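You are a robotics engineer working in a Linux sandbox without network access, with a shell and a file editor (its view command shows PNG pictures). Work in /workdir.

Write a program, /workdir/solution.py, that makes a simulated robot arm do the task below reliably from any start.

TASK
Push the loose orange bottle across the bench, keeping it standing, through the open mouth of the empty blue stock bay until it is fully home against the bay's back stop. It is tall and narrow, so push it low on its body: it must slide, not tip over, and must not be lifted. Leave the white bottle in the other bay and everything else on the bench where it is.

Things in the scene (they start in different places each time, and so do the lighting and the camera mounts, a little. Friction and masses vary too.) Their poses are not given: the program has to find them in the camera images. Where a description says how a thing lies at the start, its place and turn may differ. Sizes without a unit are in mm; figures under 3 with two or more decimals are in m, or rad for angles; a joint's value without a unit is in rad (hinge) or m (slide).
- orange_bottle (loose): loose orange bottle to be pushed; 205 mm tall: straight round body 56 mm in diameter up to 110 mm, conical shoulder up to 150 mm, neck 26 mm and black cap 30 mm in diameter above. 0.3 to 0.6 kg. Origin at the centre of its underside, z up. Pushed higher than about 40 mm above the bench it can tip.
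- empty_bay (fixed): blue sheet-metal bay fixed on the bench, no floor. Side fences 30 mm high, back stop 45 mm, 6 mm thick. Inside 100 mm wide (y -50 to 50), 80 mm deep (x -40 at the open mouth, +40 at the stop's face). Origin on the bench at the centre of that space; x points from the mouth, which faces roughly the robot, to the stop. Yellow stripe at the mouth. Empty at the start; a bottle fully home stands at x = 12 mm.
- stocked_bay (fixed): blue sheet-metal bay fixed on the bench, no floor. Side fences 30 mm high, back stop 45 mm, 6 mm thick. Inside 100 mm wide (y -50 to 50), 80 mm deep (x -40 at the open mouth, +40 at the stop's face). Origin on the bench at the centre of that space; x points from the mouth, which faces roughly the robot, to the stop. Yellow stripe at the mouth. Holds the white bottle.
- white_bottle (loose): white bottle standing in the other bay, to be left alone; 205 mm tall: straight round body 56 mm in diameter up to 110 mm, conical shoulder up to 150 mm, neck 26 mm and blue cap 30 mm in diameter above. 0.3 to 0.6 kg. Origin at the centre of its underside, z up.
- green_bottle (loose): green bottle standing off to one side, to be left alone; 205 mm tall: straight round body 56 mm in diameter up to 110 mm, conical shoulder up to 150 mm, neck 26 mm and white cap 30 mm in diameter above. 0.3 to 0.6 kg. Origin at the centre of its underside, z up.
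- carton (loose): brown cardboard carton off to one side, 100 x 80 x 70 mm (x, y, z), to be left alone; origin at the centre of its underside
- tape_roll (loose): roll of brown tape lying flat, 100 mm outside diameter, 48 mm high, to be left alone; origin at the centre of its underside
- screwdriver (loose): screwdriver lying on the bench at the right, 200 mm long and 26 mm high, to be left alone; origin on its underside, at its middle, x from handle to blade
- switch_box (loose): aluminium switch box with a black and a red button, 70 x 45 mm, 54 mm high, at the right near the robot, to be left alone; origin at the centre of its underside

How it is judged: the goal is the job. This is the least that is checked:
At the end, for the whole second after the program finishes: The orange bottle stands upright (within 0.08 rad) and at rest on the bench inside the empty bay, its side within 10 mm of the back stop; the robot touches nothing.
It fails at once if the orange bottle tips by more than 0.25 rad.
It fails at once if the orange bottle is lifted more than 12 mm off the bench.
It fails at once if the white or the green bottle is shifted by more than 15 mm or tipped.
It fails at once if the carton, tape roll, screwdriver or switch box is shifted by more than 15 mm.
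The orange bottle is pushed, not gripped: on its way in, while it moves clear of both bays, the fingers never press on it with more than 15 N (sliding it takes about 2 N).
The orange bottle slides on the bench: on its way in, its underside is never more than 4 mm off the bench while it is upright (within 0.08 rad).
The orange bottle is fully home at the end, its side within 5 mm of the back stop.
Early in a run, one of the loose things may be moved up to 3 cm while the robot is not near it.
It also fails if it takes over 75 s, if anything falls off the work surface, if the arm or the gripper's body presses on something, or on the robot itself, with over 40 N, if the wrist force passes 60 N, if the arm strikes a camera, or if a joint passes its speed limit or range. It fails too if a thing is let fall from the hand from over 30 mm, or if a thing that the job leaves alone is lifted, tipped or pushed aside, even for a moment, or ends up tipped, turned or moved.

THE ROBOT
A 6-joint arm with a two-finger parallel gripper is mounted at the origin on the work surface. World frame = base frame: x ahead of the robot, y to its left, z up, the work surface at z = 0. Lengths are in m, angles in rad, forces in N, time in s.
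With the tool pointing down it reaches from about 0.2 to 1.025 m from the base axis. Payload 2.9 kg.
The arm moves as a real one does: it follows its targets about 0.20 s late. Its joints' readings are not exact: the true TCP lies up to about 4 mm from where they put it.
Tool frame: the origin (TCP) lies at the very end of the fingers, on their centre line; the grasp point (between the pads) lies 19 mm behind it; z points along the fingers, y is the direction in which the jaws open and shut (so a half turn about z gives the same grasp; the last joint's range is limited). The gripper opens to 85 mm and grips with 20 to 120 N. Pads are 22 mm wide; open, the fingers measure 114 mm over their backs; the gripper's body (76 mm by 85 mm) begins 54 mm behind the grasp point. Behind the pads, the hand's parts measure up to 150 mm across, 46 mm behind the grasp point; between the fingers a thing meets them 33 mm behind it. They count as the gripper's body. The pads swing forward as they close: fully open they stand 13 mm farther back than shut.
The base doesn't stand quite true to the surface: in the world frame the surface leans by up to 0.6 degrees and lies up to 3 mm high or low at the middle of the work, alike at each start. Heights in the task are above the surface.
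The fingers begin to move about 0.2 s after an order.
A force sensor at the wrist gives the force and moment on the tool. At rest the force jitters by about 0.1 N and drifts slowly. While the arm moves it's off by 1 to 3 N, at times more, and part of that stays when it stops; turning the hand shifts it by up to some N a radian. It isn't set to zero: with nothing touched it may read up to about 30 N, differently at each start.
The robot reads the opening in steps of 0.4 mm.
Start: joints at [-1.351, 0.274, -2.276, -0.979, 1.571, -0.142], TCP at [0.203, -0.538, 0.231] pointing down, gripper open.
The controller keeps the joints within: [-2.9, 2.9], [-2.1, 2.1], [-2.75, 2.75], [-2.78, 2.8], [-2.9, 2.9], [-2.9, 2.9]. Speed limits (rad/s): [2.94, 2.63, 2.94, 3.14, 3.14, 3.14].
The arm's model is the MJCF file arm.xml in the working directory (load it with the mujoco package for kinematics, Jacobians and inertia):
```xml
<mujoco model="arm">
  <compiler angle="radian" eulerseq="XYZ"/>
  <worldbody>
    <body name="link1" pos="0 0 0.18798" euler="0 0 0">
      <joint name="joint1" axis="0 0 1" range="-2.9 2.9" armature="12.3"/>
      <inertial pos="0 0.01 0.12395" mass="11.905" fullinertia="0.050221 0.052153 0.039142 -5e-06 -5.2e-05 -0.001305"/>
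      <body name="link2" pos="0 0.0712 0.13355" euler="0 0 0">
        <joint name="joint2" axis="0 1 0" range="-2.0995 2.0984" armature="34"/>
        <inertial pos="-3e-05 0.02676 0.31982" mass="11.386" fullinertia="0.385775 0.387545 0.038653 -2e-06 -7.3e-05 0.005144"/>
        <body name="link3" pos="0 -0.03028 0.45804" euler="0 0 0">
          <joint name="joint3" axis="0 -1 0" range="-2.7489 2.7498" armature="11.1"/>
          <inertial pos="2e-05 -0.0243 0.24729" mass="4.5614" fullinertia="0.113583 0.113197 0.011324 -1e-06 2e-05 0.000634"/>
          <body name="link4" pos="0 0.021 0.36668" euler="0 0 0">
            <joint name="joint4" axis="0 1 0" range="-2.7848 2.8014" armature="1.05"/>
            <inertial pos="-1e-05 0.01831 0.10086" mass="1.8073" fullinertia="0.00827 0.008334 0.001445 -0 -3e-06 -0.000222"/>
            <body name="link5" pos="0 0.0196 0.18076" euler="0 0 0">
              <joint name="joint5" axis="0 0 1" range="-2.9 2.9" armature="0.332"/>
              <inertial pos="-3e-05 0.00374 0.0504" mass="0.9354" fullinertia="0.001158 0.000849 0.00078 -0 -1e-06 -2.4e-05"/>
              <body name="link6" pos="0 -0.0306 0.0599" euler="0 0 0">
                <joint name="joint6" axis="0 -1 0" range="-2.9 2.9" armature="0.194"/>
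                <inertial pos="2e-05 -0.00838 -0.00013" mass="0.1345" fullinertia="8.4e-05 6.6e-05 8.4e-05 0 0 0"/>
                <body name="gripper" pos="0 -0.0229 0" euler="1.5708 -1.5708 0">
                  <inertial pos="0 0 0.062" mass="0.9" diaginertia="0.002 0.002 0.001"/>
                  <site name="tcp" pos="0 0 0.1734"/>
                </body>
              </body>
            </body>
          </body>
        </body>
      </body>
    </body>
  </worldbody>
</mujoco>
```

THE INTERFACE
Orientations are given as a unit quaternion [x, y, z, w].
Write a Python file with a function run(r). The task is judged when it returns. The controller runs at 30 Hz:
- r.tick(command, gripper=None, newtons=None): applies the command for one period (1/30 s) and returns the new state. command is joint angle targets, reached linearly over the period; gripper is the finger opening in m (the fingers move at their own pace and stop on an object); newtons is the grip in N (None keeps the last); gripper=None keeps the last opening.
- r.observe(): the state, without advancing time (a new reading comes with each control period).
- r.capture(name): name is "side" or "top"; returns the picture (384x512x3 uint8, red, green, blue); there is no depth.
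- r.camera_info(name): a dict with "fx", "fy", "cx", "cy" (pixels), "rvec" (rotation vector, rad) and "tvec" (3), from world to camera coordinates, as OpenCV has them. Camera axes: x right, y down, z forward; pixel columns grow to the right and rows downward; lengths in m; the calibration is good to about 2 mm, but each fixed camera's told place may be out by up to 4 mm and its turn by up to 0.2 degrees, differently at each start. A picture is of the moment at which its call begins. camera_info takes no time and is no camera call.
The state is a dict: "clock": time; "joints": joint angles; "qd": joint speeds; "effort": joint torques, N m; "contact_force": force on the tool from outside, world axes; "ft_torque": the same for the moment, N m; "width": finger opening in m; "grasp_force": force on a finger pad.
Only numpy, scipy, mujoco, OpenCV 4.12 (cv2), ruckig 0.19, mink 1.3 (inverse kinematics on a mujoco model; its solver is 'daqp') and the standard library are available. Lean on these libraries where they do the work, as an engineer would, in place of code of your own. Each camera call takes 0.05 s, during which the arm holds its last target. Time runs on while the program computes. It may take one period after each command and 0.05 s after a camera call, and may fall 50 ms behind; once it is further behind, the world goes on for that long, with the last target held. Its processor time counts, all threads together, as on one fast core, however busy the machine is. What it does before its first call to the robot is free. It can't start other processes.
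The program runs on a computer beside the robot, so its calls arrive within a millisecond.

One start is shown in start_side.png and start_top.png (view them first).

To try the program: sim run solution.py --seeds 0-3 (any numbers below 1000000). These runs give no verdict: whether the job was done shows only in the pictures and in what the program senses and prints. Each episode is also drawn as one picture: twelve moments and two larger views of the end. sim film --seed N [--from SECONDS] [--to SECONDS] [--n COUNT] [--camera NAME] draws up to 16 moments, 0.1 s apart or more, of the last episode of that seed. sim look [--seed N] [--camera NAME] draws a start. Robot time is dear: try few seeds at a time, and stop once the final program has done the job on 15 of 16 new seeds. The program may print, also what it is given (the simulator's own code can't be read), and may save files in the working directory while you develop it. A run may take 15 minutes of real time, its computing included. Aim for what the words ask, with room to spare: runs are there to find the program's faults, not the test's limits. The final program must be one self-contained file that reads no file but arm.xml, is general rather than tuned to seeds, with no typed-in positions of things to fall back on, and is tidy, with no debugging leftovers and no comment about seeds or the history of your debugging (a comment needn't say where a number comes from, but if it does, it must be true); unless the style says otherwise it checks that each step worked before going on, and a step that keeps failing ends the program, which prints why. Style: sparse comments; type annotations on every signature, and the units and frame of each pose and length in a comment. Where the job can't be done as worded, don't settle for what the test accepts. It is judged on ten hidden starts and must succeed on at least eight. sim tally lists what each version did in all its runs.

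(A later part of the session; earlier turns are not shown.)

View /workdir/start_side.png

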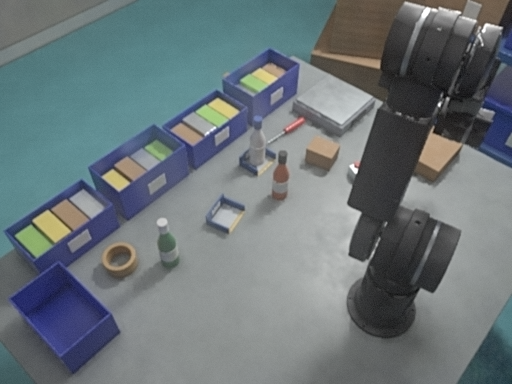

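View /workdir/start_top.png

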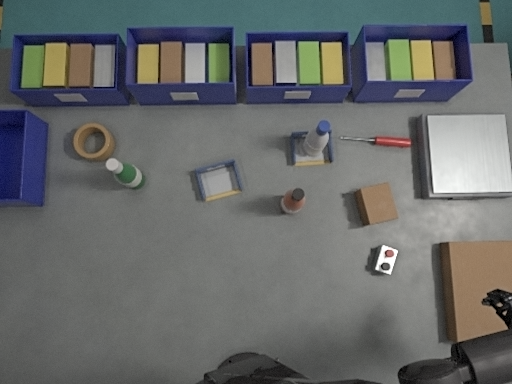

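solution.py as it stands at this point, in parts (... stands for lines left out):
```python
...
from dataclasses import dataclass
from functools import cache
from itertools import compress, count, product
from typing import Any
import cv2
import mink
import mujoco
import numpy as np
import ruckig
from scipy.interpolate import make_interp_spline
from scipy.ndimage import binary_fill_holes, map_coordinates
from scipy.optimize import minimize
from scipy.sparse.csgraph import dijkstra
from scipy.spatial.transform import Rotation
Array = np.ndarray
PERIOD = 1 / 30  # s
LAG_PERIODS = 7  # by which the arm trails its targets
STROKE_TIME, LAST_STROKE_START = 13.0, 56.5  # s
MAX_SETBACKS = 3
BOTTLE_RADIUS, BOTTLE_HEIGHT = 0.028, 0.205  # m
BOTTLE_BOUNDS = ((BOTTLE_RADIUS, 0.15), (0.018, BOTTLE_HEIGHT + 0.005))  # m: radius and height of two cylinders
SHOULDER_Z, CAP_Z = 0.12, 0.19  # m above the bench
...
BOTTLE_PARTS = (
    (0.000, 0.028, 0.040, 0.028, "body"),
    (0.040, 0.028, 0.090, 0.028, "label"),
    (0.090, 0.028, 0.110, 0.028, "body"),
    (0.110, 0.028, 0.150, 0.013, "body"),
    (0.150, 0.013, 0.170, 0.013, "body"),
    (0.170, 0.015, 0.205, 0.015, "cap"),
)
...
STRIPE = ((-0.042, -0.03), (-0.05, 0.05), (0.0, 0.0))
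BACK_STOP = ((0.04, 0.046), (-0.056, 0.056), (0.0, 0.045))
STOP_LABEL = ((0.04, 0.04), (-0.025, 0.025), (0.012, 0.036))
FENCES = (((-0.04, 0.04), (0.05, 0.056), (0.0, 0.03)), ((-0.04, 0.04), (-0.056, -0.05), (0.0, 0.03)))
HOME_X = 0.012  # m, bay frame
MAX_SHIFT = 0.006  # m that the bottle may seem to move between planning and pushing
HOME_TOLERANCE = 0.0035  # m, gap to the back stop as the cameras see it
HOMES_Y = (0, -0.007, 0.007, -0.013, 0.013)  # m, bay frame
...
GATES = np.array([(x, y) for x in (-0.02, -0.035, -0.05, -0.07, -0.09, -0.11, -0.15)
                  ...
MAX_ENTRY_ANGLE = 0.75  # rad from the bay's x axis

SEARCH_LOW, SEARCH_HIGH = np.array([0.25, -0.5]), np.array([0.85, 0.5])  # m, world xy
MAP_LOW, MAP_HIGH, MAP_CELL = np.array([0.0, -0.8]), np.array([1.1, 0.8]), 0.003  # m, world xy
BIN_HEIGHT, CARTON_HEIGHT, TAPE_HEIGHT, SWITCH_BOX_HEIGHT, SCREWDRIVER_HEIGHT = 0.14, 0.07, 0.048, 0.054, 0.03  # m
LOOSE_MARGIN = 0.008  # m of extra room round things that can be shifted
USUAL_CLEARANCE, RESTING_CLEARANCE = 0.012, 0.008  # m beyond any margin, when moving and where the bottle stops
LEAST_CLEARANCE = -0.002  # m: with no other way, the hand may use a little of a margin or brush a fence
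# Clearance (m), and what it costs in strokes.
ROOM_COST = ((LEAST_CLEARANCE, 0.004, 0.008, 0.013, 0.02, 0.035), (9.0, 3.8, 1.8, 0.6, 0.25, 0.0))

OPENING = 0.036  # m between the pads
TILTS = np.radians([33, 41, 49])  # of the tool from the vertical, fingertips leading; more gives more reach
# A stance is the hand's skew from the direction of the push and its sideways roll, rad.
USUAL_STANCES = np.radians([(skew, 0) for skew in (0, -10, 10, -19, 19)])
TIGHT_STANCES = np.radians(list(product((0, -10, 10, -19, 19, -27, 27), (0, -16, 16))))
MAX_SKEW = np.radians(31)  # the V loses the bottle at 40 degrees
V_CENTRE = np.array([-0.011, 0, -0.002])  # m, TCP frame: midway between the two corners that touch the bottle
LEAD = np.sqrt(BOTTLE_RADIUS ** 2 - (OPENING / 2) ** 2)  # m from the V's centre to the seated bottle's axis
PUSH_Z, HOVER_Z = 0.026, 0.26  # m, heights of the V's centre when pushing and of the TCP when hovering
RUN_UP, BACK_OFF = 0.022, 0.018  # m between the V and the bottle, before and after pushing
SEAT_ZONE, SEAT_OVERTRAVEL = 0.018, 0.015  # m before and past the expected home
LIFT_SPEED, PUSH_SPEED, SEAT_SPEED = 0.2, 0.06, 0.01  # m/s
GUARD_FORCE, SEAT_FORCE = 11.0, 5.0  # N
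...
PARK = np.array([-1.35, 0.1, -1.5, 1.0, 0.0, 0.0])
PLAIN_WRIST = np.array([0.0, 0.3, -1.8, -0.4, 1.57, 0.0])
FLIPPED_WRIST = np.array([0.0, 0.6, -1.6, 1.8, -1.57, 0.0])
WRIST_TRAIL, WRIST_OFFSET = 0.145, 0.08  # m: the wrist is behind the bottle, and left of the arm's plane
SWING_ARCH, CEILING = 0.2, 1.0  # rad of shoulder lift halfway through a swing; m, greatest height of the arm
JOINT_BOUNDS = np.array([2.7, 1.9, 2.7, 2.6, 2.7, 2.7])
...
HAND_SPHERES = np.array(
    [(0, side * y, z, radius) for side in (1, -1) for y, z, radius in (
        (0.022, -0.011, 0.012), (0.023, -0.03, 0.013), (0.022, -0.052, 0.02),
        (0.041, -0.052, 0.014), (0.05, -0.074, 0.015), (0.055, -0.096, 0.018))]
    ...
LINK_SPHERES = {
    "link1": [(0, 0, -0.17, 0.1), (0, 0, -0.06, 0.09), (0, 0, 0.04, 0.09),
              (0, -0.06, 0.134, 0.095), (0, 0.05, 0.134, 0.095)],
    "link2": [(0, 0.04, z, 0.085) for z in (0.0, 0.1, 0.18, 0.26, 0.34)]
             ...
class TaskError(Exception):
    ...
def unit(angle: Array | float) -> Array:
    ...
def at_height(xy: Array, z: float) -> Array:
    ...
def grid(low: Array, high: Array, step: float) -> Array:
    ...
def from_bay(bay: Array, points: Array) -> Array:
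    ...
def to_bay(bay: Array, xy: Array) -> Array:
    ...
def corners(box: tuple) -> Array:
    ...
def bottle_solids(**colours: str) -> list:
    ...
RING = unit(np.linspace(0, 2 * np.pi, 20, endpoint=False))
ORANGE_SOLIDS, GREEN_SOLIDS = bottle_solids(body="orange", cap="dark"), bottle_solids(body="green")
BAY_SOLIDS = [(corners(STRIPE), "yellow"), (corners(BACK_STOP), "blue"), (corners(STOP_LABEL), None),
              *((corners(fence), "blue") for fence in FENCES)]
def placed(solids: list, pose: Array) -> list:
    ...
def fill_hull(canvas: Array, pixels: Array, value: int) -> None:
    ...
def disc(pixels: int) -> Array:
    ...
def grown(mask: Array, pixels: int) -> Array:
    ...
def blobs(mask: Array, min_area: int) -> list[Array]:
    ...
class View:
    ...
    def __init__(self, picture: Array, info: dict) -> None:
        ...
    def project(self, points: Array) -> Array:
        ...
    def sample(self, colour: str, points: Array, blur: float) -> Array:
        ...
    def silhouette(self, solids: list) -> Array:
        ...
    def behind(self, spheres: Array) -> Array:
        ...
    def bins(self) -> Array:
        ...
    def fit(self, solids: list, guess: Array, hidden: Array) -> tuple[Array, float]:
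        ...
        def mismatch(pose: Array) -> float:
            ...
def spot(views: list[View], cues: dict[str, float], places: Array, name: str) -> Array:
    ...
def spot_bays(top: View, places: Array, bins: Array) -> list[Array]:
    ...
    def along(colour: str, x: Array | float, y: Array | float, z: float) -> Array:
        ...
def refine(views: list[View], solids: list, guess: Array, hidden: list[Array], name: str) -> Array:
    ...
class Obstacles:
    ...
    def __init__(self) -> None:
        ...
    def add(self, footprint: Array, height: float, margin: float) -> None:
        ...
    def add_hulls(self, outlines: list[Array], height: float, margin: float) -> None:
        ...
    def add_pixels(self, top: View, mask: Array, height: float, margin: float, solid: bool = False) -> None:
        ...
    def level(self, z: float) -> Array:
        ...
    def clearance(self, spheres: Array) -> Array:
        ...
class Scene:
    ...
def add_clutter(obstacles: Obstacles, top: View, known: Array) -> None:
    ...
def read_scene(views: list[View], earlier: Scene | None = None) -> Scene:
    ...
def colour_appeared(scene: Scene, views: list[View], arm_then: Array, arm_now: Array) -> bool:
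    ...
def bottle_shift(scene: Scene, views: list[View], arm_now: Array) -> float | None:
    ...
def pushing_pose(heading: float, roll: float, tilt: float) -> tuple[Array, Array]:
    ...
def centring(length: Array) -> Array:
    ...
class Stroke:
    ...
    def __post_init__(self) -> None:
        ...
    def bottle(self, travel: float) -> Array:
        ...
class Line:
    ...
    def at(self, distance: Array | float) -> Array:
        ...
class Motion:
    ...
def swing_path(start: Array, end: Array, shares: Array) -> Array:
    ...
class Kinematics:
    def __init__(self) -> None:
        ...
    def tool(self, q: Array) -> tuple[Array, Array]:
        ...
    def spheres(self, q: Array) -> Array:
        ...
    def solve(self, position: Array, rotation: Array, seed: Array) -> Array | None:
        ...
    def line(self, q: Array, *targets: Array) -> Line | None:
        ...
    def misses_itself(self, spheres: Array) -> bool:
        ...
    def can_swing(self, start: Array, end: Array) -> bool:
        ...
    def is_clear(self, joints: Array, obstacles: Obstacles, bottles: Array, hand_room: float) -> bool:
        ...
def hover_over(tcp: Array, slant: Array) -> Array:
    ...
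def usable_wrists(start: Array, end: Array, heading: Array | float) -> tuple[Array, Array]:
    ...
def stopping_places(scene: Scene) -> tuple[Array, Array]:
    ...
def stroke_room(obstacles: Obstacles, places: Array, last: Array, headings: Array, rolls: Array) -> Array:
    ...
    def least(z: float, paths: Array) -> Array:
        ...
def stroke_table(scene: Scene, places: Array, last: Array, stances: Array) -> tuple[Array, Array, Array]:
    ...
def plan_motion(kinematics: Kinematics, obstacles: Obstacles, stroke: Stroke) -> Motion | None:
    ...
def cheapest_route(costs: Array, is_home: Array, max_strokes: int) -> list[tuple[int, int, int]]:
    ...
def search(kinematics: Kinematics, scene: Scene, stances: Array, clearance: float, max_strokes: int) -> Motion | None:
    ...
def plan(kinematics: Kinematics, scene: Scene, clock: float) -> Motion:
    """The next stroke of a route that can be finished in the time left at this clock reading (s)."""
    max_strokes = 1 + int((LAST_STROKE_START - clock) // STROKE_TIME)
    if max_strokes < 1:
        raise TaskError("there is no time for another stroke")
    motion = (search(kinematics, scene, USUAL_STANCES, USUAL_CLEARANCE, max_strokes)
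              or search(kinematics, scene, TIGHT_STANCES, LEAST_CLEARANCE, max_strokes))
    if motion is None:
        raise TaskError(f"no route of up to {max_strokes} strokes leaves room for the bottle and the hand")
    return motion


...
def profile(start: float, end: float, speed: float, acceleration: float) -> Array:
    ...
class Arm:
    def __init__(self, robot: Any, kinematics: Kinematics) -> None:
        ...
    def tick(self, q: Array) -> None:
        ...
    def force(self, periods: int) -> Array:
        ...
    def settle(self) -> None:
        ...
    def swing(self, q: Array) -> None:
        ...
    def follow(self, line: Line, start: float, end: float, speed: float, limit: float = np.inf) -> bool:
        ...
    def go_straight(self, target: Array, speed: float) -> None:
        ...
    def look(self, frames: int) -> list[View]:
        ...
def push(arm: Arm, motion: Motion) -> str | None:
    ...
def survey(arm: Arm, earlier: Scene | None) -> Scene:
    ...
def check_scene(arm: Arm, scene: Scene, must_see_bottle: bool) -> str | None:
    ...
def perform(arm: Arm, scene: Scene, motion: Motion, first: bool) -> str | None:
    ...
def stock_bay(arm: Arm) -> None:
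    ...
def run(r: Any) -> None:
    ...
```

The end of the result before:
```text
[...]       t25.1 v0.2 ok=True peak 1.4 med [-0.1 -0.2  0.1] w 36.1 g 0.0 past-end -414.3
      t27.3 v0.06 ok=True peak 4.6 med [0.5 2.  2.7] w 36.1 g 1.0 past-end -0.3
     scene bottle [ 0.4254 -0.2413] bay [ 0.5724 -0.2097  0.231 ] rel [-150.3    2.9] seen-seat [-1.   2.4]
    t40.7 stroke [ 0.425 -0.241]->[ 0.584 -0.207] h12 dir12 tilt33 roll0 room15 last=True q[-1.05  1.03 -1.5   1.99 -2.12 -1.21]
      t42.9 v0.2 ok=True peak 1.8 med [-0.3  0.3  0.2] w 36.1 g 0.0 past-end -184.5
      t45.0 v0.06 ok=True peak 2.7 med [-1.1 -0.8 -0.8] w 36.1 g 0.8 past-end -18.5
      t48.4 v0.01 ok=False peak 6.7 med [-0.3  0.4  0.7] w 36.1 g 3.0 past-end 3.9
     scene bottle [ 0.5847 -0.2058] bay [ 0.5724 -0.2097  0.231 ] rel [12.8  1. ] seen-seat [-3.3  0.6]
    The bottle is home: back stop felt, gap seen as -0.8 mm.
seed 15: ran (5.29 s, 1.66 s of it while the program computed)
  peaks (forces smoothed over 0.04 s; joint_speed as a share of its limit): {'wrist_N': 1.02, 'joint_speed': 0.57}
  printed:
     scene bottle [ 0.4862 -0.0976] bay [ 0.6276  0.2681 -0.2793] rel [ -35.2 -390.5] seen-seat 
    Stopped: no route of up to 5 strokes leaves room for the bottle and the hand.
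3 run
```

```bash
cd /workdir; python - <<'E'
s=open('solution.py').read()
s=s.replace("LEAST_CLEARANCE = -0.002  # m: with no other way, the hand may use a little of a margin or brush a fence\n","")
s=s.replace("((LEAST_CLEARANCE, 0.004, 0.008, 0.013, 0.02, 0.035), (9.0,","((0.0, 0.004, 0.008, 0.013, 0.02, 0.035), (7.0,").replace("TIGHT_STANCES, LEAST_CLEARANCE","TIGHT_STANCES, 0.0")
assert 'LEAST' not in s
open('solution.py','w').write(s)
import ast
for n in ast.walk(ast.parse(s)):
    if isinstance(n,ast.FunctionDef):
        assert n.returns is not None and all(a.annotation or a.arg=='self' for a in n.args.args),n.name
E
sim run solution.py --seeds 1000-1007
```

```text
seed 1000: ran (55.07 s, 3.4 s of it while the program computed)
  peaks (forces smoothed over 0.04 s; joint_speed as a share of its limit): {'wrist_N': 11.82, 'joint_speed': 0.61}
  printed:
    Planning again: something moved on the bench.
    The bottle is home: back stop felt, gap seen as -0.7 mm.
seed 1001: ran (40.76 s, 2.66 s of it while the program computed)
  peaks (forces smoothed over 0.04 s; joint_speed as a share of its limit): {'wrist_N': 12.39, 'joint_speed': 0.57}
  printed:
    Planning again: something moved on the bench.
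    The bottle is home: back stop felt, gap seen as 0.1 mm.
seed 1002: ran (38.43 s, 1.99 s of it while the program computed)
  peaks (forces smoothed over 0.04 s; joint_speed as a share of its limit): {'wrist_N': 14.65, 'joint_speed': 0.57}
  printed:
    Planning again: something moved on the bench.
    The bottle is home: back stop felt, gap seen as 0.1 mm.
seed 1003: ran (53.55 s, 3.02 s of it while the program computed)
  peaks (forces smoothed over 0.04 s; joint_speed as a share of its limit): {'wrist_N': 11.44, 'joint_speed': 0.61}
  printed:
    Planning again: something moved on the bench.
    The bottle is home: back stop felt, gap seen as 0.5 mm.
seed 1004: ran (38.98 s, 2.68 s of it while the program computed)
  peaks (forces smoothed over 0.04 s; joint_speed as a share of its limit): {'wrist_N': 12.82, 'joint_speed': 0.61}
  printed:
    Planning again: something moved on the bench.
    The bottle is home: back stop felt, gap seen as 0.3 mm.
seed 1005: ran (51.12 s, 3.32 s of it while the program computed)
  peaks (forces smoothed over 0.04 s; joint_speed as a share of its limit): {'wrist_N': 12.02, 'joint_speed': 0.6}
  printed:
    Planning again: something moved on the bench.
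    The bottle is home: back stop felt, gap seen as -1.2 mm.
seed 1006: ran (35.46 s, 2.52 s of it while the program computed)
  peaks (forces smoothed over 0.04 s; joint_speed as a share of its limit): {'wrist_N': 12.0, 'joint_speed': 0.61}
  printed:
    Planning again: something moved on the bench.
    The bottle is home: back stop felt, gap seen as -0.8 mm.
seed 1007: ran (37.49 s, 2.09 s of it while the program computed)
  peaks (forces smoothed over 0.04 s; joint_speed as a share of its limit): {'wrist_N': 13.19, 'joint_speed': 0.57}
  printed:
    Planning again: something moved on the bench.
    The bottle is home: back stop felt, gap seen as -1.6 mm.
seed 1000 drawn, picture: /workdir/pics/film_71_1000.png
seed 1001 drawn, picture: /workdir/pics/film_71_1001.png
seed 1002 drawn, picture: /workdir/pics/film_71_1002.png
seed 1003 drawn, picture: /workdir/pics/film_71_1003.png
seed 1004 drawn, picture: /workdir/pics/film_71_1004.png
seed 1005 drawn, picture: /workdir/pics/film_71_1005.png
seed 1006 drawn, picture: /workdir/pics/film_71_1006.png
seed 1007 drawn, picture: /workdir/pics/film_71_1007.png
8 run
```

```bash
cd /workdir; sim run solution.py --seeds 1008-1015 | grep -v drawn; python - <<'E'
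import cv2,glob,numpy as np
F=sorted(glob.glob('pics/film_*_10[01]?.png'),key=lambda f:f[-8:]);a=[];b=[]
for f in F:
    im=cv2.imread(f);a.append(cv2.resize(im[760:1010,70:530],(400,217)))
    s,e=im[:225,:300].astype(float),im[450:675,900:1200].astype(float)
    b.append(cv2.resize(np.clip(128+2*(e-s),0,255).astype(np.uint8)[50:190,40:240],(400,280)))
print(len(F))
for n,x in(('z',a),('z2',b)):cv2.imwrite(f'pics/{n}.png',np.vstack([np.hstack(x[i:i+4]) for i in range(0,16,4)]))
E
sim tally | tail -8
```

View /workdir/pics/z.png

View /workdir/pics/z2.png

```text
seed 1008: ran (36.27 s, 1.87 s of it while the program computed)
  peaks (forces smoothed over 0.04 s; joint_speed as a share of its limit): {'wrist_N': 13.72, 'joint_speed': 0.57}
  printed:
    Planning again: something moved on the bench.
    The bottle is home: back stop felt, gap seen as -0.1 mm.
seed 1009: ran (37.06 s, 2.09 s of it while the program computed)
  peaks (forces smoothed over 0.04 s; joint_speed as a share of its limit): {'wrist_N': 12.0, 'joint_speed': 0.61}
  printed:
    Planning again: something moved on the bench.
    The bottle is home: back stop felt, gap seen as -0.7 mm.
seed 1010: ran (41.28 s, 3.41 s of it while the program computed)
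  peaks (forces smoothed over 0.04 s; joint_speed as a share of its limit): {'wrist_N': 14.38, 'joint_speed': 0.57}
  printed:
    Planning again: something moved on the bench.
    The bottle is home: back stop felt, gap seen as -0.7 mm.
seed 1011: ran (38.47 s, 2.17 s of it while the program computed)
  peaks (forces smoothed over 0.04 s; joint_speed as a share of its limit): {'wrist_N': 11.65, 'joint_speed': 0.57}
  printed:
    Planning again: something moved on the bench.
    The bottle is home: back stop felt, gap seen as 0.7 mm.
seed 1012: ran (39.34 s, 2.38 s of it while the program computed)
  peaks (forces smoothed over 0.04 s; joint_speed as a share of its limit): {'wrist_N': 10.74, 'joint_speed': 0.6}
  printed:
    Planning again: something moved on the bench.
    The bottle is home: back stop felt, gap seen as -0.5 mm.
seed 1013: ran (27.47 s, 1.9 s of it while the program computed)
  peaks (forces smoothed over 0.04 s; joint_speed as a share of its limit): {'wrist_N': 13.5, 'joint_speed': 0.61}
  printed:
    Planning again: something moved on the bench.
    The bottle is home: back stop felt, gap seen as 0.3 mm.
seed 1014: ran (44.53 s, 6.43 s of it while the program computed)
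  peaks (forces smoothed over 0.04 s; joint_speed as a share of its limit): {'wrist_N': 13.41, 'joint_speed': 0.61}
  printed:
    Planning again: something moved on the bench.
    The bottle is home: back stop felt, gap seen as -0.4 mm.
seed 1015: ran (27.1 s, 3.6 s of it while the program computed)
  peaks (forces smoothed over 0.04 s; joint_speed as a share of its limit): {'wrist_N': 14.78, 'joint_speed': 0.57}
  printed:
    Planning again: something moved on the bench.
    The bottle is home: back stop felt, gap seen as -0.4 mm.
8 run
16
version 1, grab.py: 40 runs, on seeds 0-39; peak wrist force 0 N, highest fall 0 mm, largest shift of a thing to be left alone 0 mm
version 2, probe.py: 6 runs, on seeds 0-5; peak wrist force 0 N, highest fall 0 mm, largest shift of a thing to be left alone 0 mm
version 3, probe.py: 1 runs, on seeds 1; peak wrist force 2 N, highest fall 0 mm, largest shift of a thing to be left alone 0 mm
version 4, dev.py: 3 runs, on seeds 0-2; peak wrist force 14 N, highest fall 0 mm, largest shift of a thing to be left alone 0 mm
version 5, dev.py: 4 runs, on seeds 2,31,34-35; peak wrist force 16 N, highest fall 0 mm, largest shift of a thing to be left alone 0 mm
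version 6, dev.py: 6 runs, on seeds 3,8,12,17,25-26; peak wrist force 14 N, highest fall 0 mm, largest shift of a thing to be left alone 0 mm
version 7, dev.py: 3 runs, on seeds 13-15; peak wrist force 14 N, highest fall 0 mm, largest shift of a thing to be left alone 0 mm
version 8, solution.py as it stands: 16 runs, on seeds 1000-1015; peak wrist force 15 N, highest fall 0 mm, largest shift of a thing to be left alone 0 mm
```

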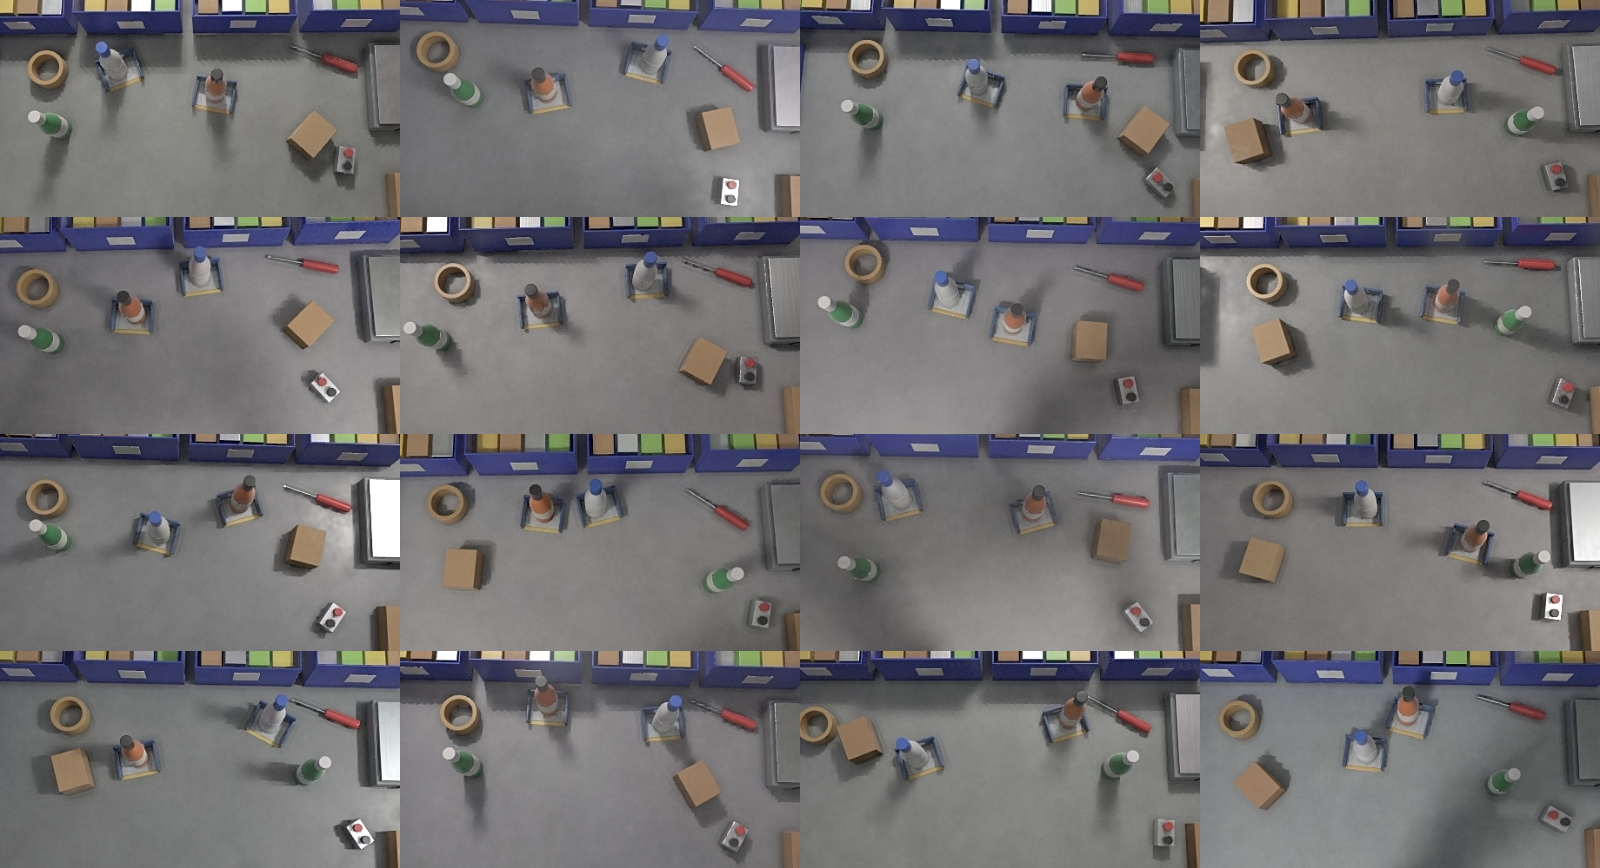

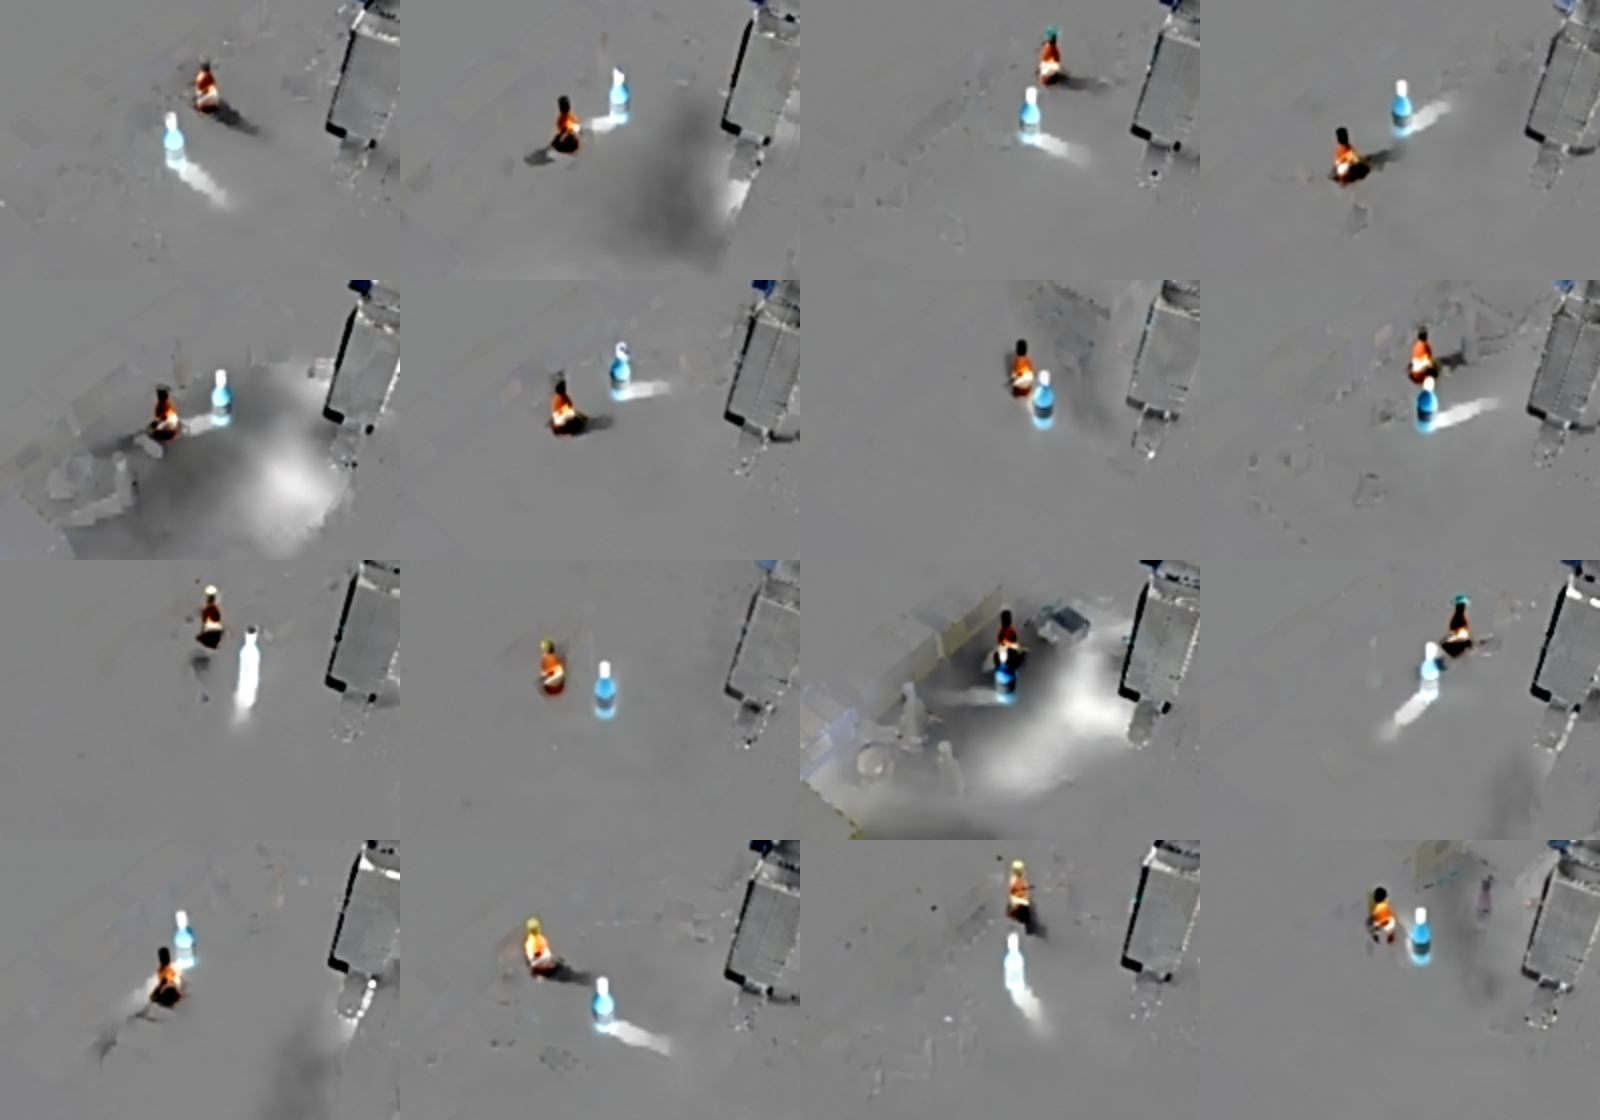

